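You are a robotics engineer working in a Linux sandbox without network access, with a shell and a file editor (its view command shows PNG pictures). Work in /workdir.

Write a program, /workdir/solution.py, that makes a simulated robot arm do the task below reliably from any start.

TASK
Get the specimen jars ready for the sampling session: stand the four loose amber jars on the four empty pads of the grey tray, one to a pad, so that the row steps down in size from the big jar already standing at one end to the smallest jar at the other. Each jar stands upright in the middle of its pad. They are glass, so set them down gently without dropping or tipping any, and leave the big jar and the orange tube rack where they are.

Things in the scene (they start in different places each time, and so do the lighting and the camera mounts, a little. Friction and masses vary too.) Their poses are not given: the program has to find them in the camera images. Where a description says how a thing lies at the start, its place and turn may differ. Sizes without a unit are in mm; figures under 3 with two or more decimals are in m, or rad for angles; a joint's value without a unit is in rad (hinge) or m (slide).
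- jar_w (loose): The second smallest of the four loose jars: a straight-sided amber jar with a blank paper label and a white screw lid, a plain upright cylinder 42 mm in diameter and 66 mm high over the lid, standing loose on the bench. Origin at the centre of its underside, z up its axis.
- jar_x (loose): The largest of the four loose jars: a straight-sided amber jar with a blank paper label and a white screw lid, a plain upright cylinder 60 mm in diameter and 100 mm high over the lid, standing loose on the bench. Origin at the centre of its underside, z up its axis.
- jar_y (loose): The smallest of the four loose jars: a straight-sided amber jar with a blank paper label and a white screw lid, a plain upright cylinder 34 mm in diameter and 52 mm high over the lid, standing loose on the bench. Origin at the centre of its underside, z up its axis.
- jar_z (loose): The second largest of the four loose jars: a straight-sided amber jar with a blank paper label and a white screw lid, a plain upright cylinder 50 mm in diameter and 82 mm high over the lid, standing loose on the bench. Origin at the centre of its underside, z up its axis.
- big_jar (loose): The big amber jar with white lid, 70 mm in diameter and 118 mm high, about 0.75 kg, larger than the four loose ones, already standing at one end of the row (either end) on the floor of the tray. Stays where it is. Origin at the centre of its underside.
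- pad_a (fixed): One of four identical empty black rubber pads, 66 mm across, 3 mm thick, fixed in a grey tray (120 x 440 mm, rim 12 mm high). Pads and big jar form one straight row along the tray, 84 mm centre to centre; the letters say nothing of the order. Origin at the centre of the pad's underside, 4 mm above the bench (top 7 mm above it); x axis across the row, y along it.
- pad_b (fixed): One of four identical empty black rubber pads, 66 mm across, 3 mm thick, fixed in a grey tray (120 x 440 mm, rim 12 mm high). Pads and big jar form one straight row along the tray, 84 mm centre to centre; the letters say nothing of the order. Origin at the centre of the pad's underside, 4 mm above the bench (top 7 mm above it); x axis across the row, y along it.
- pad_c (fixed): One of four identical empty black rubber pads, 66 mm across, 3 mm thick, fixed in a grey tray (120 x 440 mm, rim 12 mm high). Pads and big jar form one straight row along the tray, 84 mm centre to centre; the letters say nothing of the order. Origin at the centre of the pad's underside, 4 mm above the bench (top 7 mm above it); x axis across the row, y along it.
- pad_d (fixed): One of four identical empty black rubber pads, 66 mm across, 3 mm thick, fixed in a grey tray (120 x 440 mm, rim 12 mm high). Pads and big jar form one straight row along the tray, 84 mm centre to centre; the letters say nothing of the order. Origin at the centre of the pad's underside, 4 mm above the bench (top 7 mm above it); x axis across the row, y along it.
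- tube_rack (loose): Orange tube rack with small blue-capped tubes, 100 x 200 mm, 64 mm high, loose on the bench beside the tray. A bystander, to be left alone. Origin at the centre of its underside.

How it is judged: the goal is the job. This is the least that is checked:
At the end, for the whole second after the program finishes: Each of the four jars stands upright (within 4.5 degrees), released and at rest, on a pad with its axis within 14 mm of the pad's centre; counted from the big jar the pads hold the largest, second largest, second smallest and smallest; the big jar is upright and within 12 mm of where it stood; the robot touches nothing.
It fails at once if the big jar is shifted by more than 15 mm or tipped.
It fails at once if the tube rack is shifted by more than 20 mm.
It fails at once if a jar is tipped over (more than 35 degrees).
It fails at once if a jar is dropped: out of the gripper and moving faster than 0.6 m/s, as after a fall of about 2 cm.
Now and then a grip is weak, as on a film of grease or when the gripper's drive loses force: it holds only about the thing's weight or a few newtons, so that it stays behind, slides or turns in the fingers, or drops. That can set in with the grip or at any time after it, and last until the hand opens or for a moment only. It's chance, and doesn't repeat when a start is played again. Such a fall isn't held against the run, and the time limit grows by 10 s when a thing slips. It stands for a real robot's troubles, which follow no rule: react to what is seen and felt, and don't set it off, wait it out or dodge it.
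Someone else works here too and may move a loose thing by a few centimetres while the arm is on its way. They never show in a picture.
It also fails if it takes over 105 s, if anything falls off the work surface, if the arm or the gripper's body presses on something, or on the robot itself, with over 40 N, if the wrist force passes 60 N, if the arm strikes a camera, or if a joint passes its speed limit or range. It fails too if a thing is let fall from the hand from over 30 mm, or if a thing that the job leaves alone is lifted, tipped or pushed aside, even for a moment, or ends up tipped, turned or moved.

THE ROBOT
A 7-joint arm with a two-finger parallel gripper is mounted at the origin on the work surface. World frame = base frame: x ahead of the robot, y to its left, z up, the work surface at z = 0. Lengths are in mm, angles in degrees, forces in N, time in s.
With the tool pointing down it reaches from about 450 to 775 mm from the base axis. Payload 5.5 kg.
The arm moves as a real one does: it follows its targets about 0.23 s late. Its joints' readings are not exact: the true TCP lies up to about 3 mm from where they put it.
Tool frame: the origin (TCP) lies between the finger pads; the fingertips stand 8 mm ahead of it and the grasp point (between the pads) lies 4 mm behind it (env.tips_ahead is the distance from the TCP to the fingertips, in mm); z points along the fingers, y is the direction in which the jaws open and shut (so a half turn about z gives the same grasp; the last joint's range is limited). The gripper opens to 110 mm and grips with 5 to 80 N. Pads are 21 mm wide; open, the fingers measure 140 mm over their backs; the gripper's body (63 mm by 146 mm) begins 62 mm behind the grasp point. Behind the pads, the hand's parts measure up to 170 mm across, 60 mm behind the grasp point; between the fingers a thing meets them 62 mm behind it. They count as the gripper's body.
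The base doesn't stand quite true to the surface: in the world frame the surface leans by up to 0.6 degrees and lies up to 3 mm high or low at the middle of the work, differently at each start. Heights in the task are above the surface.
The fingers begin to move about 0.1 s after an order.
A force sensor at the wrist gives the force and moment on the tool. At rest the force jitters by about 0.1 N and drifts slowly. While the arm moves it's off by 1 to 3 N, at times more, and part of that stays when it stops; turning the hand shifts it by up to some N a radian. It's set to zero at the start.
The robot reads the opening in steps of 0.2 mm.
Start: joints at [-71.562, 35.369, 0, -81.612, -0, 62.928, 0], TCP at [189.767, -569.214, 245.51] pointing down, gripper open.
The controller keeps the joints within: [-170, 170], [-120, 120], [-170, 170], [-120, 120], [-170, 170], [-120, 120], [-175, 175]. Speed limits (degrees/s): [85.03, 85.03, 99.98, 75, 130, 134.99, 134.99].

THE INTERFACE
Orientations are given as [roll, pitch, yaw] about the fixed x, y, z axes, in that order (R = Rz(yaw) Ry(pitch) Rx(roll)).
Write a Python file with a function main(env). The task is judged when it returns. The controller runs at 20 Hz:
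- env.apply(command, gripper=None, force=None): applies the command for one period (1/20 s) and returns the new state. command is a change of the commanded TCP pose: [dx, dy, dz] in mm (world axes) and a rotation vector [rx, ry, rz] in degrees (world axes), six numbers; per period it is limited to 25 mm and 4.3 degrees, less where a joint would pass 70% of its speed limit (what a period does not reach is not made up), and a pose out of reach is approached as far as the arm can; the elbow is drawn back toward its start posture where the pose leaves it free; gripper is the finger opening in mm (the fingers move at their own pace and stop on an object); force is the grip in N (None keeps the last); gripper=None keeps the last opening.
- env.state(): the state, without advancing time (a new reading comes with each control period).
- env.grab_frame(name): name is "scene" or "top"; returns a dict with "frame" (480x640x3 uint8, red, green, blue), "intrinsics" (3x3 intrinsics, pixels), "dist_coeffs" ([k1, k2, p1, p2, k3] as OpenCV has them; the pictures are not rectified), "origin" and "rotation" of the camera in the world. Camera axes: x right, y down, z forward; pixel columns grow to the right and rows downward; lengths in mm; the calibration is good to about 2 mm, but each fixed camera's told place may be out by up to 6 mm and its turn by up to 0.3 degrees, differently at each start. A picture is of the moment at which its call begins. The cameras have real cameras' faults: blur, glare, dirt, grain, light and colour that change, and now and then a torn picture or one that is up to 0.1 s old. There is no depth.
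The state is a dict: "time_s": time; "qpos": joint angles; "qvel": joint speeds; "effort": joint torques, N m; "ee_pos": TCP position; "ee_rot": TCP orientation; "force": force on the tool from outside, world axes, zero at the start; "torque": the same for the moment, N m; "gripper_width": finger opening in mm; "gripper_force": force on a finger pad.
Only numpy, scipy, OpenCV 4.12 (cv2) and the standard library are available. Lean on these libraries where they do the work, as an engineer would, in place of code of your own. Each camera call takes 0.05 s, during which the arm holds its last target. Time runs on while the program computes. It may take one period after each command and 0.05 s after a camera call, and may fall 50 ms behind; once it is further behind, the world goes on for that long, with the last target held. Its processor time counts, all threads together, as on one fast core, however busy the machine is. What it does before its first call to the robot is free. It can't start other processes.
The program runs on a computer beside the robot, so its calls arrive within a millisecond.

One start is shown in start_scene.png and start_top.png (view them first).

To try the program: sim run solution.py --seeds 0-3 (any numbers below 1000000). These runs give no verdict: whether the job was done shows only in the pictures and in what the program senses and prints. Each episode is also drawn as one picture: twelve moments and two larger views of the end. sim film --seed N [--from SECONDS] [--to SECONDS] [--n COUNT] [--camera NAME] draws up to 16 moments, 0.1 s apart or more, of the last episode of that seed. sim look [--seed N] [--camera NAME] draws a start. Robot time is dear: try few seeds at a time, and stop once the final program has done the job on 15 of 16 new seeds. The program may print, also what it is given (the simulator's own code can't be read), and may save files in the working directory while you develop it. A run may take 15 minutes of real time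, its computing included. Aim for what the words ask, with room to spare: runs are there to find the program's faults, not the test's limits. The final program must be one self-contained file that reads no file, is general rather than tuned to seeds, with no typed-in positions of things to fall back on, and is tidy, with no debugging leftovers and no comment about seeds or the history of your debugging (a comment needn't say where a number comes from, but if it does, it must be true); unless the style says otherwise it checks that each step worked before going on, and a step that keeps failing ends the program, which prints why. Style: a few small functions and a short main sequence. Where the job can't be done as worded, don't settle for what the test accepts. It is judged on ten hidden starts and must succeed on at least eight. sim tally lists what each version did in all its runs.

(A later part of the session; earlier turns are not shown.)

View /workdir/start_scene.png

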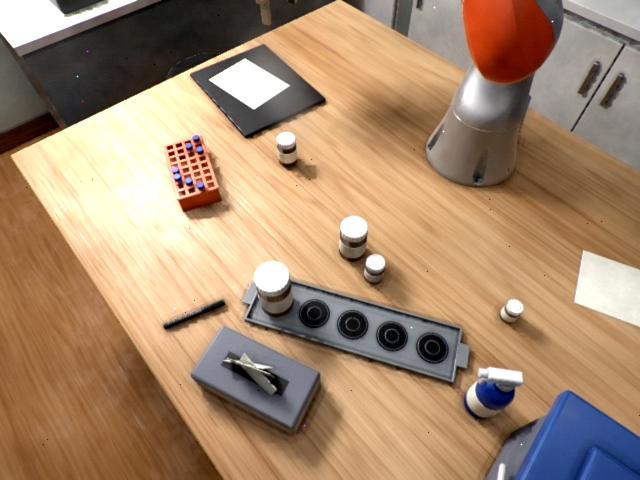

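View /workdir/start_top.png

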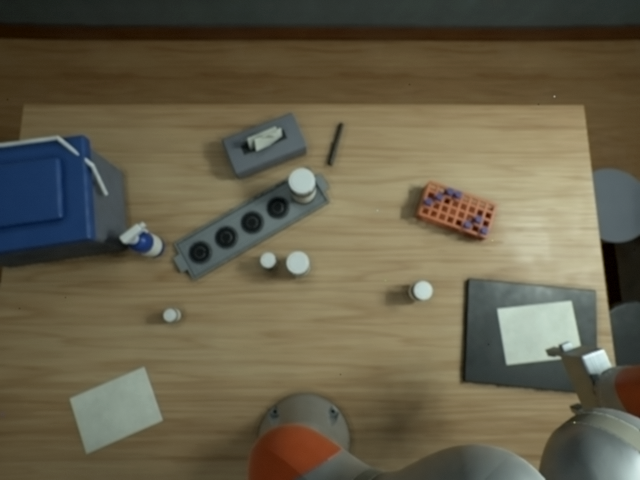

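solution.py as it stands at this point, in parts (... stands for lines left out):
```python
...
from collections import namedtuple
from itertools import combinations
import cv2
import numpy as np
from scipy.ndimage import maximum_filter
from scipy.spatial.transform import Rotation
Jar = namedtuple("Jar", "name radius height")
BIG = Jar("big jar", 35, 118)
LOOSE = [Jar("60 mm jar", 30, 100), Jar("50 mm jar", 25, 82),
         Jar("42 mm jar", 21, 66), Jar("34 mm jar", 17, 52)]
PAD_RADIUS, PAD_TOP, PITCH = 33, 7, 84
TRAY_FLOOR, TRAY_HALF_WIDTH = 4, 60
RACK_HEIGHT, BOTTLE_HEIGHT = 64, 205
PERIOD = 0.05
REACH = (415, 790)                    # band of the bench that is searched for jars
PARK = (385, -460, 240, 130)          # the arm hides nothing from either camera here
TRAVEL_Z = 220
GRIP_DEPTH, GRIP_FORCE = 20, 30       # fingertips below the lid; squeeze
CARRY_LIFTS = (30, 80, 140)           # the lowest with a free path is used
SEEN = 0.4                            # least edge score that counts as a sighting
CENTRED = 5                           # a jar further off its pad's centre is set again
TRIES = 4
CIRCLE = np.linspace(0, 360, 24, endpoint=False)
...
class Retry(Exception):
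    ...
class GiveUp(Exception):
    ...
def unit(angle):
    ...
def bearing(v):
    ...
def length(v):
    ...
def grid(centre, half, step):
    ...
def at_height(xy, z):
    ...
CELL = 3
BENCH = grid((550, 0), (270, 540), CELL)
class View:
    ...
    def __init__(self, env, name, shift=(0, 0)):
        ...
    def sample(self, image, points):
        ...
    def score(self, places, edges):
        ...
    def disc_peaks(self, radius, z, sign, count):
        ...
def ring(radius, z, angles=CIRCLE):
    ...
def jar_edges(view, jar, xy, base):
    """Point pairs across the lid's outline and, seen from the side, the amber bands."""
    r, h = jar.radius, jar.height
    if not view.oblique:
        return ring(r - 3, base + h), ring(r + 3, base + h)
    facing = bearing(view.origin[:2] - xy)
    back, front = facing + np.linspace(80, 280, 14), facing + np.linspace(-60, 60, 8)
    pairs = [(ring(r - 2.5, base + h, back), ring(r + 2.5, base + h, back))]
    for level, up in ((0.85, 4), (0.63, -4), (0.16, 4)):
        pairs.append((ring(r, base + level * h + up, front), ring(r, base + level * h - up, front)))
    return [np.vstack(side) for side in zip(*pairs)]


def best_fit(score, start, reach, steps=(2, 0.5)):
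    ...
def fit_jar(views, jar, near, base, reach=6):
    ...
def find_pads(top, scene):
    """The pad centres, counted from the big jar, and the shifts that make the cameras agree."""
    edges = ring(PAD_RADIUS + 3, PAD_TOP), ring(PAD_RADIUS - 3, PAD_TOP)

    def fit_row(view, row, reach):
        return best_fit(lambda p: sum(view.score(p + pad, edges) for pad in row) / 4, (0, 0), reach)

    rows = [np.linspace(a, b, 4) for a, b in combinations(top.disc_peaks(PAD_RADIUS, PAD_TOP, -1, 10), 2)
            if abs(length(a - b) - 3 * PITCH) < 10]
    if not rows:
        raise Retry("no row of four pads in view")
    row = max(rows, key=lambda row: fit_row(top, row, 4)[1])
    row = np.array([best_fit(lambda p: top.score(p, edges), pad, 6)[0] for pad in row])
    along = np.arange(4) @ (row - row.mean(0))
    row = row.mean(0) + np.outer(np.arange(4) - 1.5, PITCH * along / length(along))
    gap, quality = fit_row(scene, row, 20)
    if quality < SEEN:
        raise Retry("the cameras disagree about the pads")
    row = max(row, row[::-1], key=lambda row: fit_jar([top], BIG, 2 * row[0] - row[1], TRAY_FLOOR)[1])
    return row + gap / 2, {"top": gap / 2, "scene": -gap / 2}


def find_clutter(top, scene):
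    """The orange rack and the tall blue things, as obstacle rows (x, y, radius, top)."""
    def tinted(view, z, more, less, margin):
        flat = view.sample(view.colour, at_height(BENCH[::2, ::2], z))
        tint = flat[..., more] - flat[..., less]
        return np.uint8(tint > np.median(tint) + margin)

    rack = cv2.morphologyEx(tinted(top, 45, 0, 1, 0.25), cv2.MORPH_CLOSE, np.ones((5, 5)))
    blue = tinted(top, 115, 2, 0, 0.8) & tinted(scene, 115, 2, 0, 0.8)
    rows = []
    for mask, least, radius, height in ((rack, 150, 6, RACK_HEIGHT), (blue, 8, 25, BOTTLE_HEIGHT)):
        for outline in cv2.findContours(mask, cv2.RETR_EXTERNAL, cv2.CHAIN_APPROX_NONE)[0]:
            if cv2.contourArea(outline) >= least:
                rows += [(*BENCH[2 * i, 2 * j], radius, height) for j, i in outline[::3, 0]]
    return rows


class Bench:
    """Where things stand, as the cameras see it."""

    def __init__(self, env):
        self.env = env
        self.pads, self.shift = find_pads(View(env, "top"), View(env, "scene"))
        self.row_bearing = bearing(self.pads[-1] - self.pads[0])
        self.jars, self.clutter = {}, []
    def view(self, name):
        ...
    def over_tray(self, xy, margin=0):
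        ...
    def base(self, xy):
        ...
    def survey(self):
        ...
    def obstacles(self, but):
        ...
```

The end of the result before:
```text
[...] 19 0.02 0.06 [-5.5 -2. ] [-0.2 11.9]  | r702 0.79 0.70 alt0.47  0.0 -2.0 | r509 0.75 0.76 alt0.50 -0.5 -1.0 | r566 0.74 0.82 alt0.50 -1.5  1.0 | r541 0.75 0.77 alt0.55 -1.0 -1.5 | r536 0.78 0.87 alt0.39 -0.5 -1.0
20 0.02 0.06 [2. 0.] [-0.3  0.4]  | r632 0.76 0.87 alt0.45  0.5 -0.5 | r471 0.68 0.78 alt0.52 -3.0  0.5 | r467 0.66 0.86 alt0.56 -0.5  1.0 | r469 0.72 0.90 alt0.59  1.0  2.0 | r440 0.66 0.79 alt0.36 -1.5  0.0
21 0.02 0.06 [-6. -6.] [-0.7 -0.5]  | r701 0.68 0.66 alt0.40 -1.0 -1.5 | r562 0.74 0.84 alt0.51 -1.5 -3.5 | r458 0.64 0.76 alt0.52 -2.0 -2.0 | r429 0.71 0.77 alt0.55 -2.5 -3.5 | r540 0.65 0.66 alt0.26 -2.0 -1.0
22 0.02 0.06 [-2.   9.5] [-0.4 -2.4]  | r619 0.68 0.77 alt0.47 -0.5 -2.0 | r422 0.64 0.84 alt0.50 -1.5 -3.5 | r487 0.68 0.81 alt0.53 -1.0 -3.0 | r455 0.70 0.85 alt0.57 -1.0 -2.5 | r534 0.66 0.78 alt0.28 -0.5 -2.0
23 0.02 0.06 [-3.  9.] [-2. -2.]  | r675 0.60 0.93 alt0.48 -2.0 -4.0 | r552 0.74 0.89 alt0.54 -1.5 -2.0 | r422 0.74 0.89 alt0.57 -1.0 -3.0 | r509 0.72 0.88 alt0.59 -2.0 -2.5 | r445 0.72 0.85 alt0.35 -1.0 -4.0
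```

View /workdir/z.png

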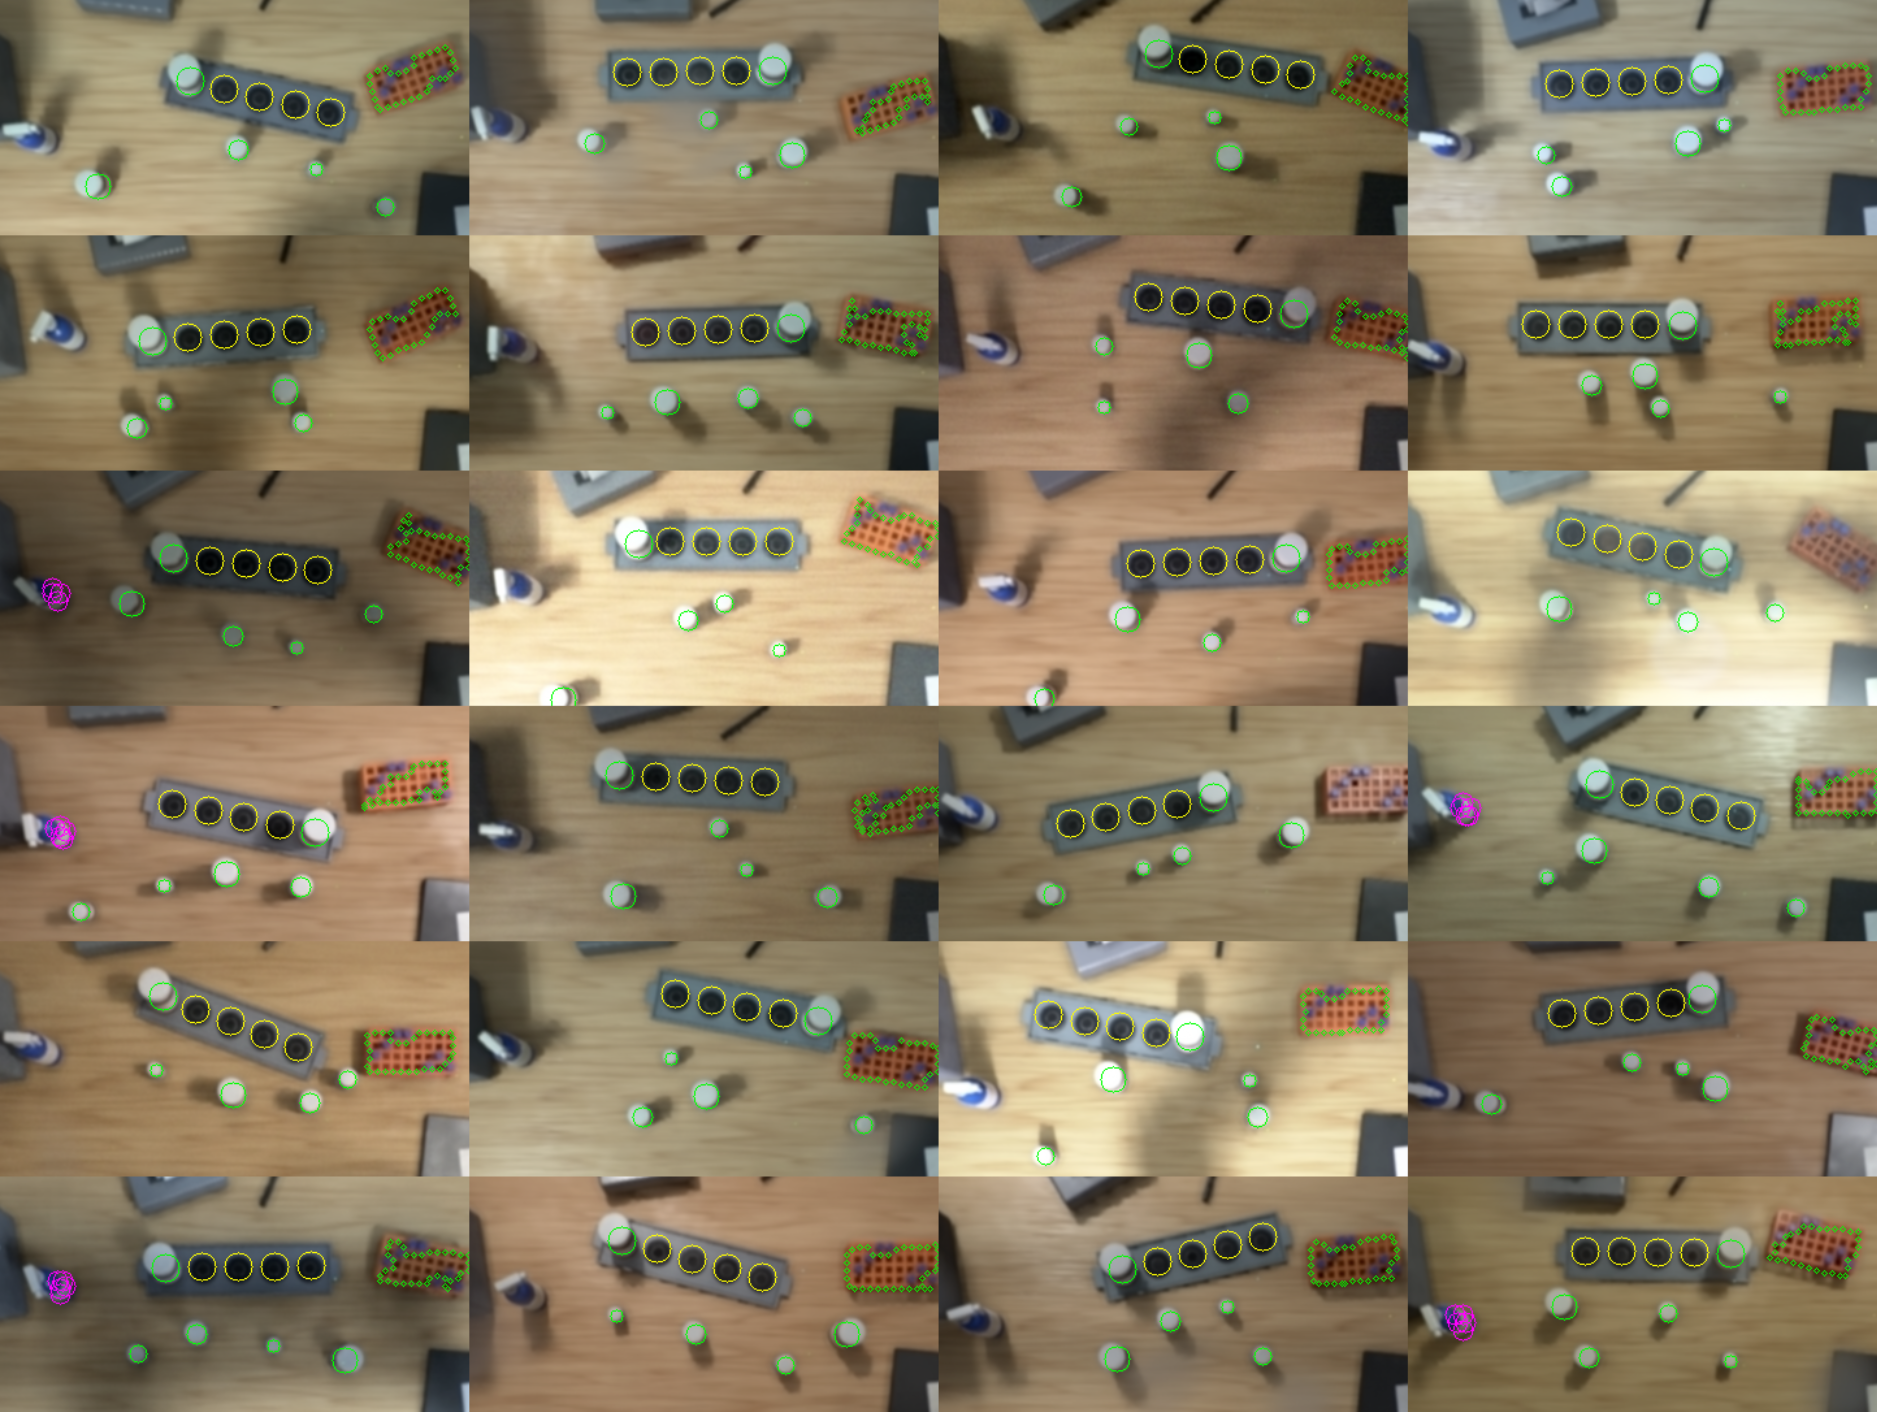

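```bash
cd /workdir; cat > off2.py <<'E'
import pickle,glob,sys,time,cv2,numpy as np
import solution as S
fs=sorted(glob.glob('data/g_*.pkl'))
class E:
    def __init__(s,fr): s.f={'top':fr[0::2],'scene':fr[1::2]}; s.i=0
    def grab_frame(s,n): s.i+=1; return s.f[n][s.i%5]
rows=[];res={};maps=[]
for k,f in enumerate(fs):
    e=E(pickle.load(open(f,'rb')))
    b=S.Bench(e); b.survey(); t,s=vs=b.view('top'),b.view('scene')
    for j,xy in b.jars.items():
        z=4 if j is S.BIG else 0; r,h=j.radius,j.height
        p,_=S.fit_jar([t],j,xy,z); fc=S.bearing(s.origin[:2]-p); fr=fc+np.linspace(-50,50,8); bk=fc+np.linspace(130,230,8)
        o=[]
        for lv,up in ((.85,3),(.63,-3),(.16,3)):
            ds=np.arange(-6,10,.5); o.append(ds[np.argmax([s.score(p[None],(S.ring(r,z+lv*h+d+up,fr),S.ring(r,z+lv*h+d-up,fr)))[0] for d in ds])])
        ds=np.arange(-5,6,.5);o.append(ds[np.argmax([s.score(p[None],(S.ring(r+d-1.5,z+h,bk),S.ring(r+d+1.5,z+h,bk)))[0] for d in ds])])
        ds=np.arange(-4,4,.25);o.append(ds[np.argmax([t.score(p[None],(S.ring(r+d-1.5,z+h),S.ring(r+d+1.5,z+h)))[0] for d in ds])])
        res.setdefault(j.name,[]).append(o)
    if k in (9,18,19,20):
        G=S.grid(b.pads[0],(80,150),.5); r_=[]
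        for v,z in ((t,7),(s,7),(t,122)):
            im=np.clip(np.exp(v.sample(v.colour,S.at_height(G,z)))-20,0,255).astype(np.uint8).copy()
            px=lambda p:tuple(((p-G[0,0])*2).astype(int)[::-1].tolist())
            for p in list(b.pads)+[2*b.pads[0]-b.pads[1]]: cv2.circle(im,px(p),66,(255,255,0))
            cv2.circle(im,px(b.jars[S.BIG]),70,(0,255,0)); r_.append(im[::-1,::-1,::-1])
        rows.append(np.hstack(r_))
    def tint(v,z,a,c):
        fl=v.sample(v.colour,S.at_height(S.BENCH[::2,::2],z)); x=fl[...,a]-fl[...,c]; return x-np.median(x)
    m=np.dstack([np.minimum(tint(t,100,2,0),tint(s,100,2,0)),0*S.BENCH[::2,::2,0],tint(t,45,0,1)*2])
    maps.append(np.clip(m*200,0,255).astype(np.uint8)[::-1,::-1])
for n,v in res.items(): print(n,np.median(v,0),np.std(v,0).round(1))
cv2.imwrite('z.png',np.vstack(rows))
cv2.imwrite('z2.png',cv2.resize(np.vstack([np.hstack(maps[i:i+4]) for i in range(0,24,4)]),None,fx=2.4,fy=2.4))
E
OMP_NUM_THREADS=1 python3 off2.py
```

View /workdir/z.png

View /workdir/z2.png

```text
big jar [2.  5.5 7.5 1.  0.5] [3.  2.2 2.2 1.2 0.5]
60 mm jar [ 2.25  5.25  5.    0.5  -0.25] [2.4 2.2 2.6 1.8 0.4]
50 mm jar [ 2.5   5.75  7.    0.25 -0.25] [3.4 2.6 2.6 1.9 0.4]
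42 mm jar [ 2.5   4.25  5.5   1.   -0.25] [4.1 3.1 3.  1.7 0.5]
34 mm jar [ 3.    3.    5.    0.   -0.25] [2.6 1.8 2.2 1.8 0.5]
```

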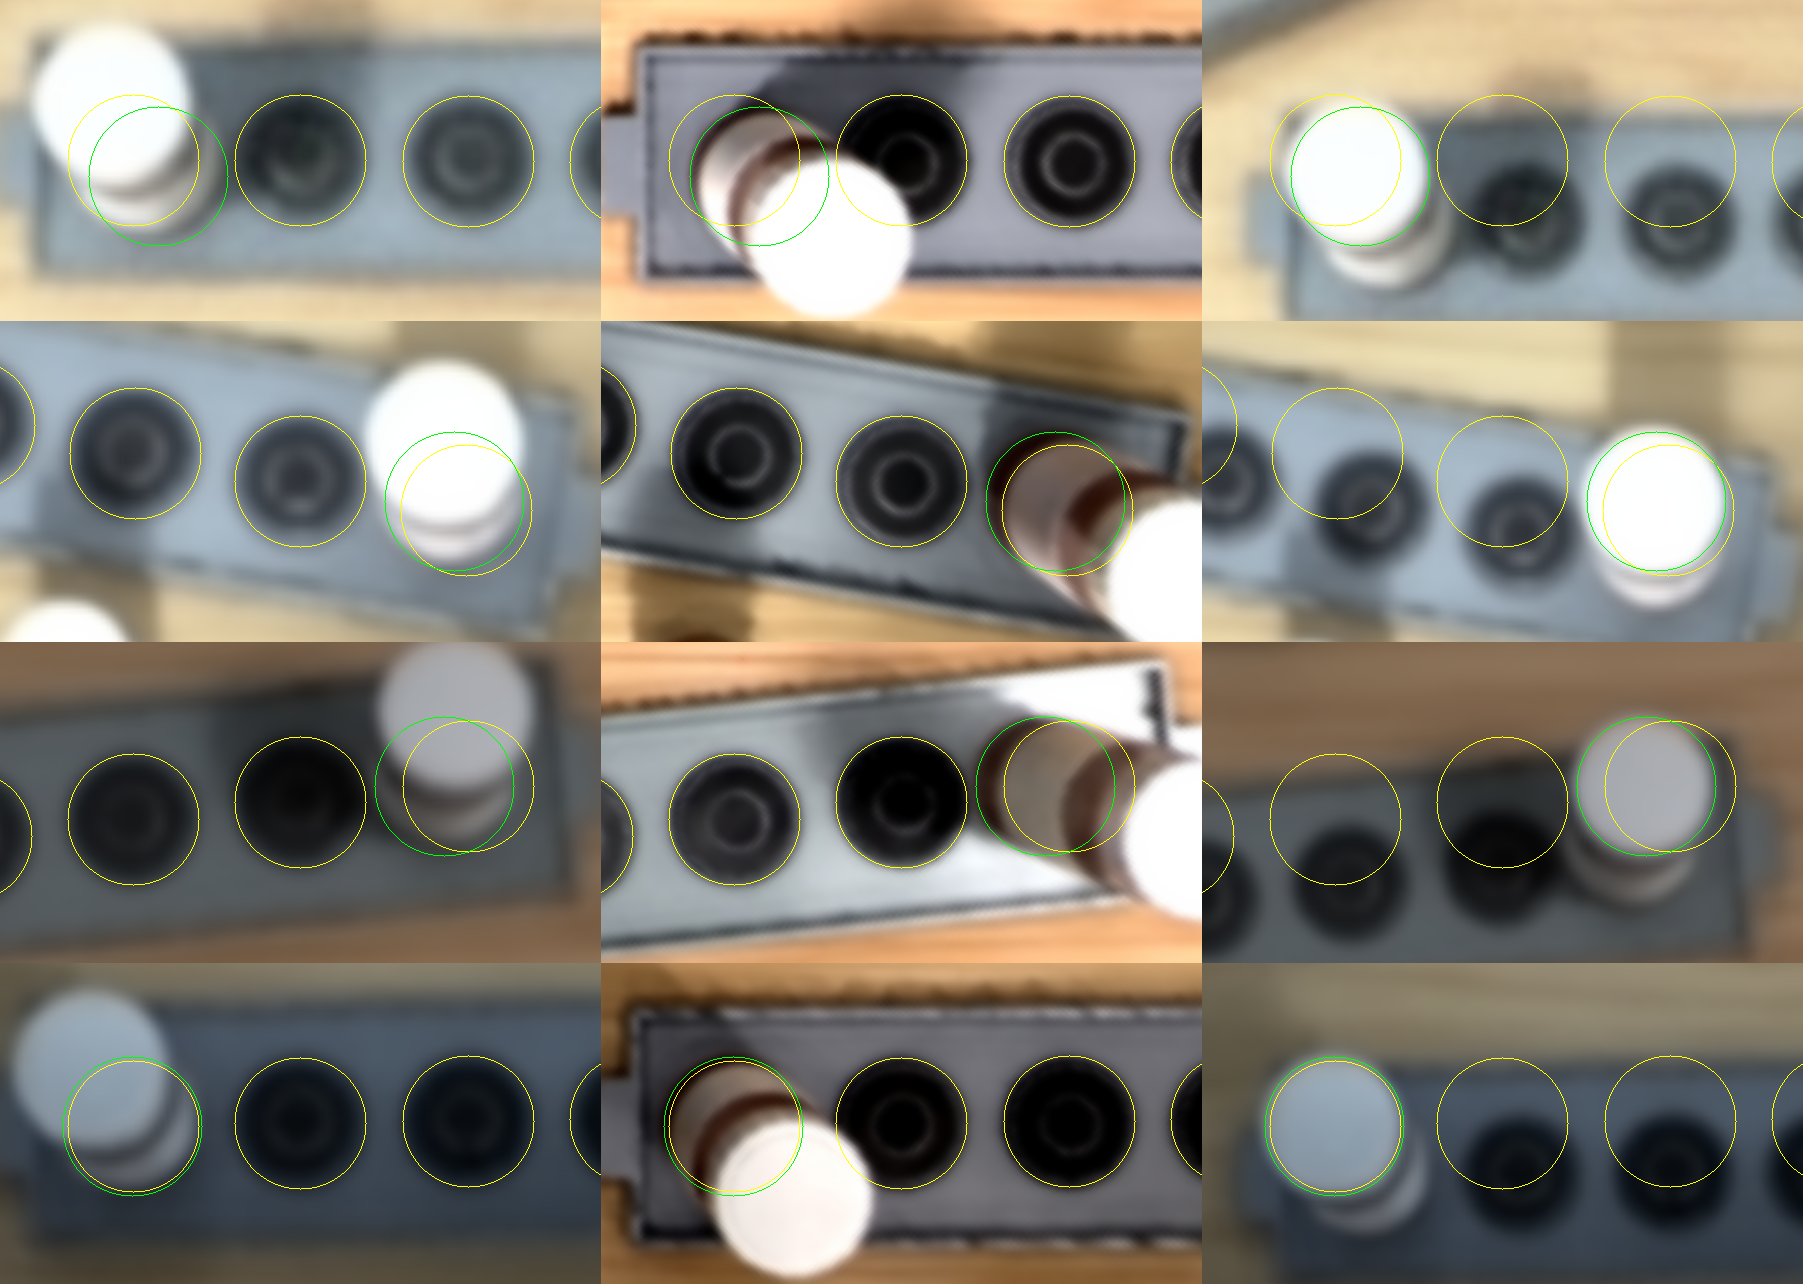

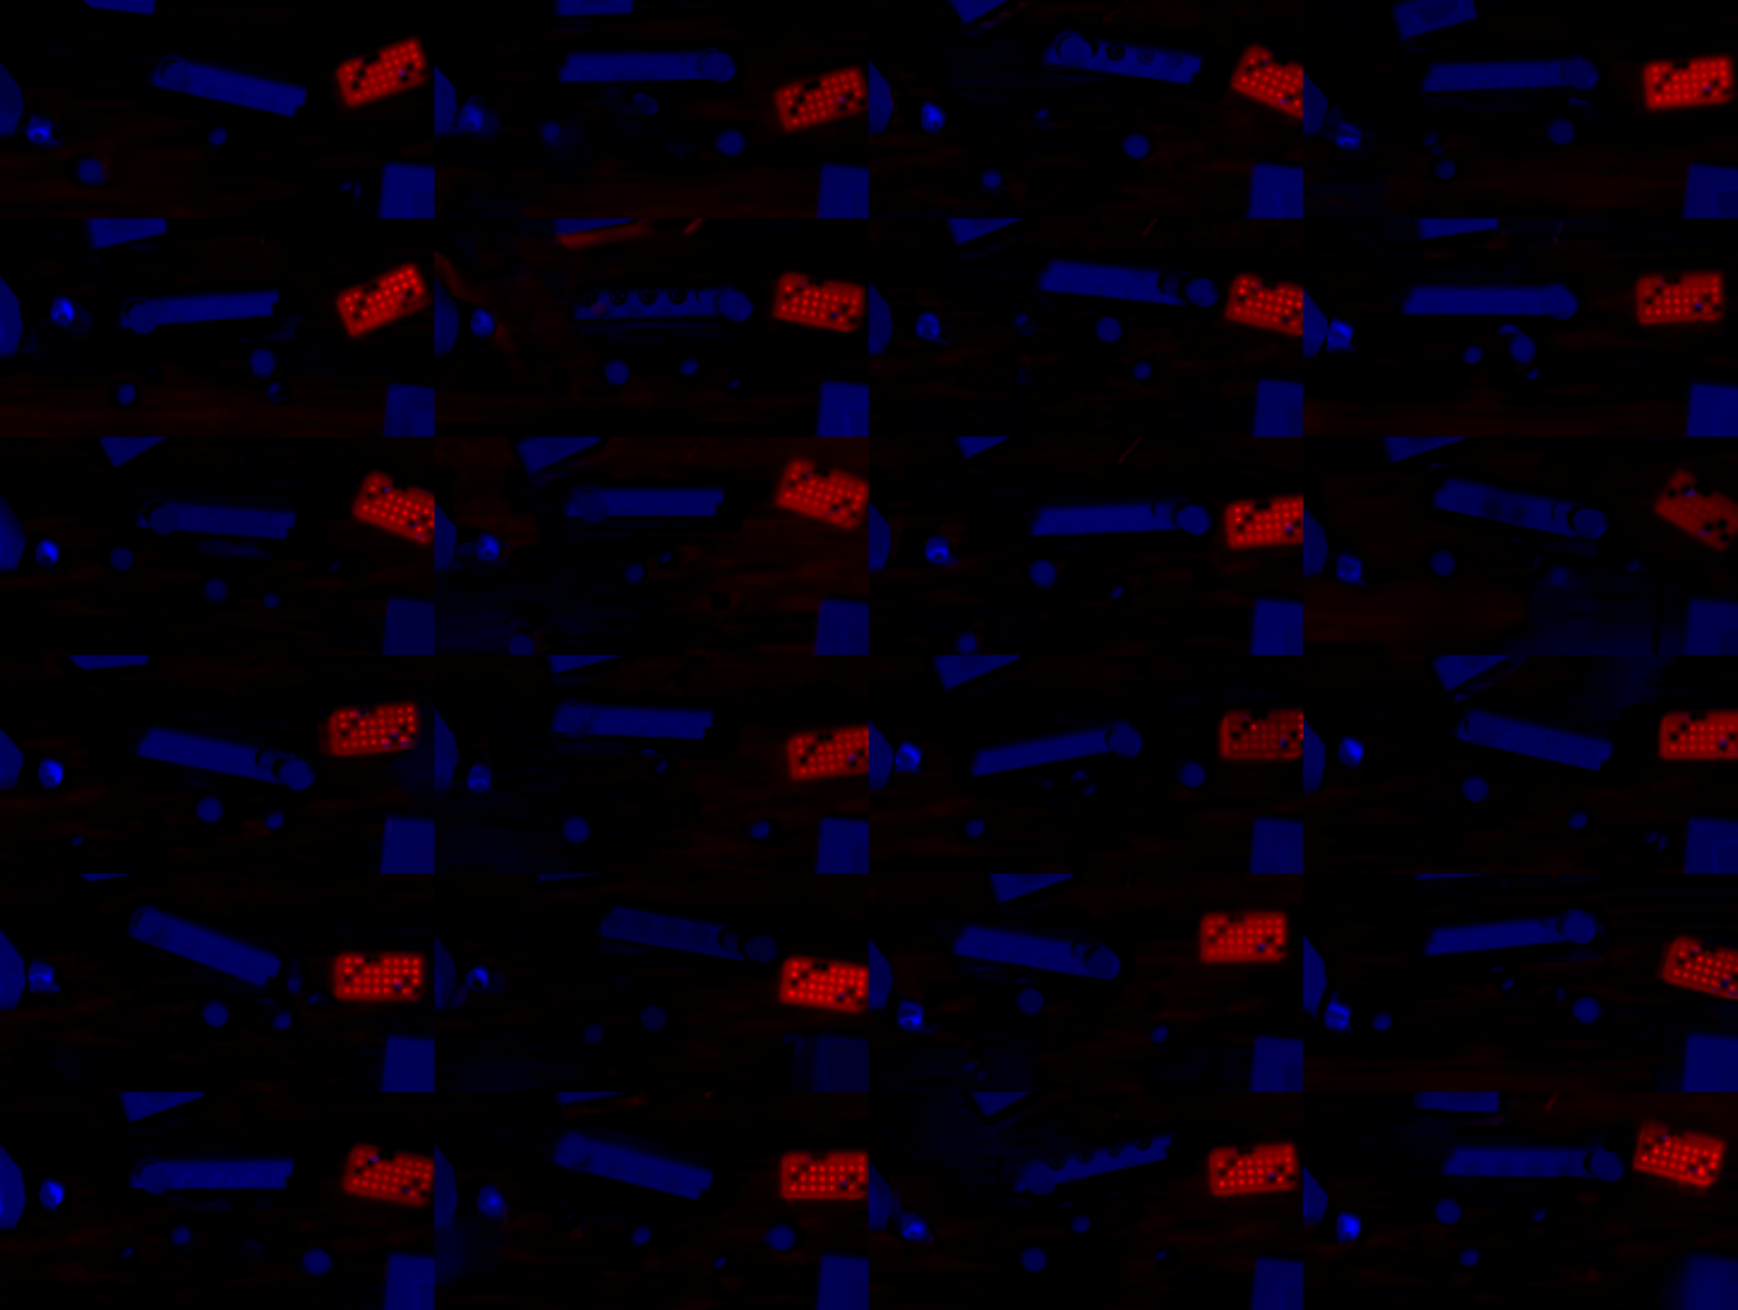

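```bash
cd /workdir; python3 - <<'E'
s=open('solution.py').read()
s=s.replace("((0.85, 4), (0.63, -4), (0.16, 4))","((0.87, 4), (0.68, -4), (0.23, 4))")
s=s.replace("2 * row[0] - row[1], TRAY_FLOOR)[1])","2 * row[0] - row[1], TRAY_FLOOR, 24)[1])")
a=s.index("def find_clutter"); b=s.index("class Bench")
s=s[:a]+'''def find_clutter(top, scene):
    """The orange rack and the blue spray bottle, as obstacle rows (x, y, radius, top)."""
    def tint(view, z, more, less):
        flat = view.sample(view.colour, at_height(BENCH, z))
        excess = cv2.GaussianBlur(flat[..., more] - flat[..., less], (0, 0), 2)
        return excess - np.median(excess)

    orange = tint(top, 45, 0, 1)
    blobs = cv2.findContours(np.uint8(orange > 0.4 * orange.max()), cv2.RETR_EXTERNAL, cv2.CHAIN_APPROX_NONE)[0]
    corners = BENCH[0, 0] + CELL * cv2.boxPoints(cv2.minAreaRect(max(blobs, key=cv2.contourArea)))[:, ::-1]
    rim = np.linspace(corners, np.roll(corners, 1, 0), 12, endpoint=False).reshape(-1, 2)
    rows = [(*xy, 3, RACK_HEIGHT) for xy in rim]
    from_side = tint(scene, 100, 2, 0)
    blue = np.minimum(tint(top, 100, 2, 0), from_side) * (from_side > 0.9)
    if blue.max() > 0.2:
        rows.append((*BENCH.reshape(-1, 2)[blue.argmax()], 50, BOTTLE_HEIGHT))
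    return rows


'''+s[b:]
s+='''

# ---------------------------------------------------------------- planning

def clearance(poses, opening, obstacles, load=None):
    """The least sideways gap between the hand, with the jar it carries, and any obstacle."""
    rel = obstacles[:, :2] - poses[..., None, :2]
    yaw = poses[..., None, 3]
    along, across = (abs((rel * unit(yaw + turn)).sum(-1)) for turn in (90, 0))
    rise = obstacles[:, 3] + 10 - poses[..., None, 2]

    def box(half_length, half_width):
        return np.hypot(np.maximum(along - half_length, 0), np.maximum(across - half_width, 0))

    gap = np.where(rise > -8, box(opening / 2 + 15 + np.clip(rise / 4, 0, 15), 13), 999)
    gap = np.where(rise > 64, np.minimum(gap, box(max(73, opening / 2 + 30), 32)), gap)
    if load:
        gap = np.where(rise > GRIP_DEPTH - 8 - load.height, np.minimum(gap, length(rel) - load.radius), gap)
    return (gap - obstacles[:, 2]).min(-1)


def best_pose(xy, z, opening, obstacles, preferred_yaw):
    """The hand pose at a spot that has room all round, turned near the preferred yaw."""
    yaws = bearing(xy) + 180 + np.arange(-160, 161, 5)
    poses = np.c_[np.tile((*xy, z), (len(yaws), 1)), yaws]
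    room = clearance(poses, opening, obstacles)
    best = (np.minimum(room, 25) - 0.08 * abs(yaws - preferred_yaw)).argmax()
    if room[best] < 2:
        raise Retry("there is no room for the hand")
    return poses[best]


def carry_path(bench, jar, start, goal):
    """A curve from above start to above goal, as low as the things in between allow."""
    obstacles = bench.obstacles(jar)
    t = np.linspace(0, 1, 30)[:, None]
    bends = grid((0, 0), 240, 30).reshape(-1, 1, 2)
    for lift in CARRY_LIFTS:
        paths = np.tile(start + t * (goal - start), (len(bends), 1, 1))
        paths[..., :2] += 2 * t * (1 - t) * bends
        paths[..., 2] = start[2] - bench.base(start[:2]) + lift
        out = length(paths[..., :2])
        ends = length(start[:2]), length(goal[:2])
        paths = paths[(out.min(1) > min(450, *ends) - 5) & (out.max(1) < max(ends) + 15)]
        room = clearance(paths, 2 * jar.radius, obstacles, jar)
        needed = min(12, room[0, 0] - 1, room[0, -1] - 1)
        steps = length(np.diff(paths[..., :2], axis=1))
        cost = (steps * (1 + bench.over_tray(paths[:, 1:, :2], jar.radius) + np.maximum(35 - room[:, 1:], 0) / 4)).sum(1)
        free = room.min(1) > needed
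        if free.any():
            return paths[free][cost[free].argmin()]
    raise Retry(f"there is no free path for the {jar.name}")


# ---------------------------------------------------------------- moving

class Arm:
    """Smooth, guarded moves of the downward-pointing hand, in the cameras' coordinates."""

    def __init__(self, env):
        self.env = env
        self.state = env.state()
        self.offset = np.zeros(4)          # the arm's coordinates less the cameras'
        self.doubt = 4.0 ** 2 * np.eye(2)  # covariance of that offset
        self.target = self.reading()
        self.grip = None                   # finger opening on the jar that is held

    def reading(self):
        (x, y, z), yaw = self.state["ee_pos"], self.state["ee_rot"][2]
        heading = bearing((x, y))
        return np.array([x, y, z, heading + (yaw - heading) % 360])

    def pose(self):
        return self.reading() - self.offset

    def step(self, pose=None, **fingers):
        change = np.zeros(4) if pose is None else pose + self.offset - self.target
        self.target = self.target + change
        self.state = self.env.apply([*change[:3], 0, 0, change[3]], **fingers)

    def wait(self, seconds):
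        for _ in range(round(seconds / PERIOD)):
            self.step()

    def follow(self, path, speed, guard=None, settle=True):
        """Ease along a list of poses; stop and raise Retry on a bump or a lost jar."""
        path = np.vstack([self.target - self.offset, path])
        moves = np.diff(path, axis=0)
        times = np.r_[0, np.cumsum(np.maximum(length(moves[:, :3]) / speed, abs(moves[:, 3]) / 65) + 1e-6)]
        progress = np.convolve(np.ones(int(times[-1] / PERIOD) + 1), np.hanning(10)).cumsum()
        rest_force = self.state["force"]
        for t in np.r_[progress / progress[-1], np.ones(6 if settle else 0)] * times[-1]:
            self.step(np.array([np.interp(t, times, axis) for axis in path.T]))
            self.check_grip()
            if length(self.state["force"] - rest_force) > (guard or 15):
                self.halt()
                raise Retry("the hand bumped into something")

    def move(self, pose, speed, **options):
        """Go to a pose, then make up for whatever the controller's speed limits cut off."""
        self.follow([pose], speed, **options)

    def swing(self, goal):
        """Rise clear of everything and go round the base to goal."""
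        here = self.target - self.offset
        up = np.array([*here[:2], max(here[2], TRAVEL_Z), here[3]])
        t = np.linspace(0, 1, 20)
        path = up + t[:, None] * (np.subtract(goal, up))
        path[:, :2] = (np.interp(t, (0, 1), (length(up[:2]), length(goal[:2])))[:, None]
                       * unit(np.interp(t, (0, 1), (bearing(up), bearing(goal)))))
        self.follow([up], 220, settle=False)
        self.follow(path, 330)
        self.resync()

    def resync(self):
        """Wait for the arm to stop and make up for what the controller's limits cut off."""
        goal = self.target - self.offset
        for _ in range(20):
            if abs(self.state["qvel"]).max() < 0.8:
                break
            self.step()
        if abs(self.reading() - self.target).max() > 1.5:
            self.target = self.reading()
            self.follow([goal], 100)
            if abs(self.reading() - self.target).max() > 4:
                self.target = self.reading()
                raise Retry("the arm cannot reach its goal")

    def halt(self):
        """Pull the target back to where the hand is now."""
        here = self.pose()
        while abs(here + self.offset - self.target).max() > 1e-6:
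            change = here + self.offset - self.target
            self.step(self.target - self.offset + change / max(1, length(change[:3]) / 12, abs(change[3]) / 3))

    def fingers(self, opening):
        """Move the fingers, wait until they stand still and return their opening."""
        self.grip = None
        self.step(gripper=opening, force=GRIP_FORCE)
        widths = []
        while len(widths) < 60 and (len(widths) < 6 or np.ptp(widths[-3:]) > 0.3):
            self.step()
            widths.append(self.state["gripper_width"])
        return widths[-1]

    def check_grip(self):
        if self.grip and self.state["gripper_width"] < self.grip - 2.5:
            self.grip = None
            raise Retry("the jar slipped out of the fingers")

    def touch_down(self, lowest):
        """Sink slowly until the surface is felt to take the load."""
        pose, felt = self.target - self.offset, []
        while pose[2] > lowest:
            pose = pose - (0, 0, (16 if pose[2] > lowest + 19 else 8) * PERIOD, 0)
            self.step(pose)
            self.check_grip()
            felt.append(self.state["force"][2])
            if felt[-1] - np.median(felt[-12:]) > 3:
                self.halt()
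                self.wait(0.2)
                return
        raise Retry("no pad was felt under the jar")

    def learn(self, miss, pick_yaw, place_yaw):
        """Kalman update of the offset from how far a jar ended up off its aim.

        The jaws centre a jar along their own line only; across it, the error at the
        pick stays in the hand and turns with it.
        """
        model = np.eye(2) - np.outer(unit(place_yaw), unit(pick_yaw))
        gain = self.doubt @ model.T @ np.linalg.inv(model @ self.doubt @ model.T + 1.5 ** 2 * np.eye(2))
        self.offset[:2] -= gain @ miss
        self.doubt = (np.eye(2) - gain @ model) @ self.doubt + np.eye(2)


# ---------------------------------------------------------------- the job

def grip_height(jar, base):
    return base + jar.height - GRIP_DEPTH + 8


def pick(arm, bench, jar, grasp, opening):
    """Come down over the jar, making sure it is still there, and grip it."""
    xy, base = bench.jars[jar], bench.base(bench.jars[jar])
    before, _ = fit_jar([bench.view("scene")], jar, xy, base)
    arm.step(gripper=opening)
    arm.swing(np.array([*xy, TRAVEL_Z, grasp[3]]))
    arm.follow([grasp + (0, 0, GRIP_DEPTH + 25, 0)], 160)
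    now, quality = fit_jar([bench.view("scene")], jar, xy, base, 60)
    print("  hover", (now - before).round(1), round(quality, 2))
    if length(now - before) > 5:
        raise Retry(f"the {jar.name} has been moved")
    arm.follow([grasp], 45, guard=6)
    width = arm.fingers(0)
    if abs(width - 2 * jar.radius) > 3:
        raise Retry(f"the fingers closed to {width:.0f} mm on the {jar.name}")
    arm.grip = width


def transfer(arm, bench, jar, pad):
    """Move one jar to its pad; return the hand's yaw at the pick and at the pad."""
    xy, obstacles = bench.jars[jar], bench.obstacles(jar)
    opening, release = 2 * jar.radius + 36, 2 * jar.radius + 16
    across = bench.row_bearing % 180 + 180 * (bench.row_bearing % 180 < 90) + 0.0
    across = min((bench.row_bearing % 180, bench.row_bearing % 180 + 180), key=lambda a: abs(a - 130))
    goal = best_pose(pad, grip_height(jar, PAD_TOP), release, obstacles, across)
    grasp = best_pose(xy, grip_height(jar, bench.base(xy)), opening, obstacles, goal[3])
    path = carry_path(bench, jar, grasp, goal)
    print("  plan", grasp.round(0), goal.round(0), path[15].round(0))
    pick(arm, bench, jar, grasp, opening)
    arm.follow(path[:1], 60)
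    arm.follow(path, 140, guard=10)
    arm.resync()
    arm.follow([goal + (0, 0, 23, 0)], 60, settle=False) if path[0, 2] > goal[2] + 24 else None
    arm.touch_down(goal[2] - 12)
    print("  down", (arm.pose() - goal).round(1))
    arm.fingers(release)
    return grasp[3], goal[3]


def main(env):
    arm, bench = Arm(env), Bench(env)
    bench.survey()
    tries = dict.fromkeys(LOOSE, 0)
    while True:
        todo = [(jar, pad) for jar, pad in zip(LOOSE, bench.pads) if length(bench.jars[jar] - pad) > CENTRED]
        if not todo:
            print("done", env.state()["time_s"], [(bench.jars[j] - p).round(1) for j, p in zip(LOOSE, bench.pads)])
            return
        jar, pad = todo[0]
        tries[jar] += 1
        if tries[jar] > TRIES:
            return print("giving up")
        print(round(env.state()["time_s"], 1), jar.name, bench.jars[jar].round(1))
        yaws = None
        try:
            yaws = transfer(arm, bench, jar, pad)
        except Retry as trouble:
            print("  trouble", round(env.state()["time_s"], 1), trouble)
            arm.fingers(2 * jar.radius + 30)
        arm.swing(np.array(PARK))
        bench.survey()
        miss = bench.jars[jar] - pad
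        if yaws and length(miss) < 12:
            arm.learn(miss, *yaws)
            print("  miss", miss.round(1), "offset", arm.offset.round(1))
'''
open('solution.py','w').write(s)
E
cat > mkdev.sh <<'E'
cat solution.py > dev.py
cat >> dev.py <<'X'

_main = main
def main(env):
    import pickle
    log, frames = [], []
    class P:
        tips_ahead = env.tips_ahead
        def state(s): return env.state()
        def apply(s, c, **k):
            st = env.apply(c, **k); log.append((list(c), k, st)); return st
        def grab_frame(s, n):
            t = env.state(); f = env.grab_frame(n); frames.append((n, t, f)); return f
    try: _main(P())
    finally:
        tag = '%d' % (abs(frames[0][2]['origin'][0]) * 1000)
        print('LOG', tag)
        pickle.dump((log, frames), open('/workdir/data/r_%s.pkl' % tag, 'wb'))
X
E
OMP_NUM_THREADS=1 python3 off.py | cut -c1-220 | head -8
```

View /workdir/z.png

```text
0 0.02 0.07 [10.5 -3.5] [ 0.1 -3.1]  | r645 0.70 0.85 alt0.44  0.0 -0.5 | r505 0.64 0.76 alt0.52 -1.5 -3.0 | r478 0.61 0.82 alt0.54 -1.0 -0.5 | r488 0.61 0.83 alt0.59  0.0  0.5 | r470 0.62 0.85 alt0.30 -1.0  0.0
1 0.02 0.07 [-11.   -2.5] [-0.  -0.5]  | r678 0.74 0.79 alt0.41  1.0  0.5 | r506 0.70 0.78 alt0.45 -1.0  0.5 | r553 0.60 0.68 alt0.39 -2.5 -2.0 | r545 0.43 0.71 alt0.38 -1.0 -0.5 | r437 0.69 0.73 alt0.34 -0.5 -1.0
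2 0.02 0.06 [-6.  10.5] [-1.8 -3.3]  | r699 0.75 0.87 alt0.48 -0.5 -3.5 | r475 0.74 0.92 alt0.53  4.0  0.0 | r438 0.71 0.89 alt0.51  1.0 -6.5 | r542 0.68 0.79 alt0.51  0.0 -5.5 | r559 0.70 0.82 alt0.37  1.0 -1.5
3 0.02 0.06 [3.5 1. ] [0.7 0.5]  | r657 0.72 0.85 alt0.42  4.0  0.0 | r503 0.66 0.86 alt0.45  1.5 -1.0 | r435 0.70 0.84 alt0.48 -2.5 -3.0 | r516 0.62 0.82 alt0.49 -3.0 -3.0 | r566 0.75 0.83 alt0.41  3.5 -1.5
4 0.02 0.07 [2.5 1. ] [-0.4  0. ]  | r610 0.74 0.73 alt0.41 -1.0  2.5 | r476 0.59 0.77 alt0.47 -2.0 -1.5 | r441 0.78 0.75 alt0.50 -5.5 -1.0 | r418 0.76 0.49 alt0.38 -6.5 -5.5 | r462 0.78 0.80 alt0.45 -4.0  0.0
5 0.02 0.06 [3.5 7.5] [-1.5  1. ]  | r641 0.73 0.88 alt0.44  0.0  0.5 | r445 0.67 0.86 alt0.46  1.0 -1.5 | r456 0.65 0.89 alt0.56  1.0  1.0 | r460 0.70 0.88 alt0.58  2.5  1.0 | r469 0.69 0.78 alt0.36  0.0 -2.0
6 0.02 0.07 [7.5 4. ] [-0.5  0.1]  | r699 0.70 0.93 alt0.50  1.0 -1.5 | r548 0.75 0.93 alt0.49 -2.5 -1.5 | r460 0.64 0.73 alt0.53 -1.0 -1.0 | r588 0.65 0.68 alt0.51 -1.0 -1.5 | r454 0.69 0.68 alt0.35 -2.5 -1.5
7 0.02 0.07 [-1.5  3. ] [-1.3 -0.5]  | r621 0.77 0.78 alt0.40  0.5  1.0 | r497 0.77 0.85 alt0.46 -0.5  1.0 | r492 0.73 0.82 alt0.53  0.0  0.0 | r425 0.87 0.70 alt0.54 -3.0  0.5 | r550 0.69 0.83 alt0.37 -0.5  2.0
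```

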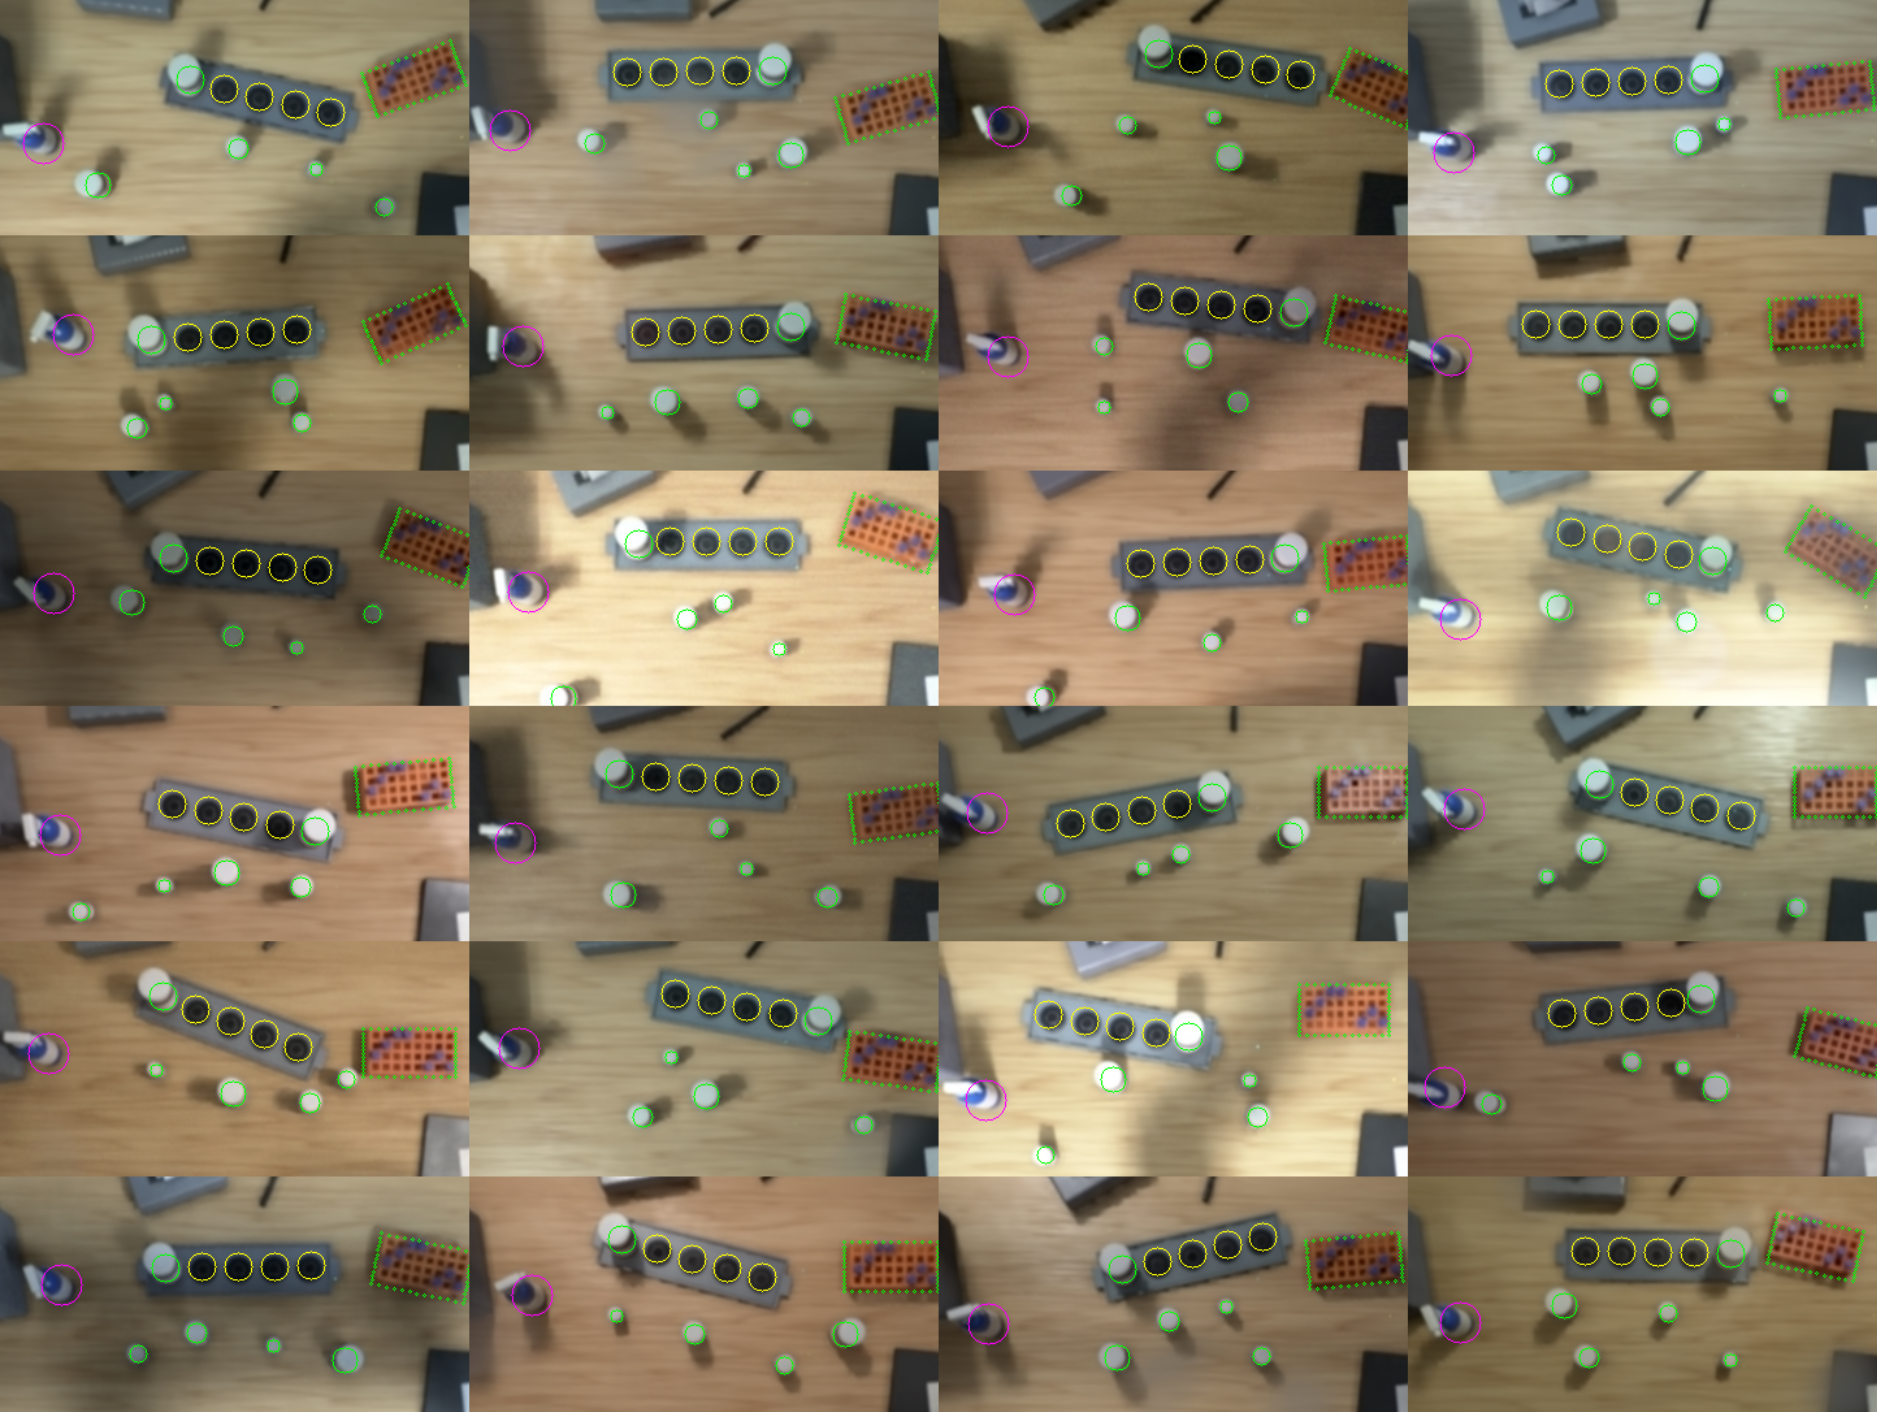

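```bash
cd /workdir; sh mkdev.sh; time sim run dev.py --seeds 0
```

```text
seed 0: stopped at 0.60 s: the program stopped with an error, or used up its computing time (0.6 s)
  peaks (forces smoothed over 0.04 s; joint_speed as a share of its limit): {'wrist_N': 0.03, 'joint_speed': 0.0}
  printed:
    Traceback (most recent call last):
      File "/workdir/dev.py", line 480, in main
        try: _main(P())
             ~~~~~^^^^^
      File "/workdir/dev.py", line 444, in main
        bench.survey()
        ~~~~~~~~~~~~^^
      File "/workdir/dev.py", line 215, in survey
        raise Retry(f"the {jar.name} is not seen standing upright")
    program.Retry: the 42 mm jar is not seen standing upright
    LOG 338034
1 run

real	0m2.535s
user	0m0.015s
sys	0m0.011s
```

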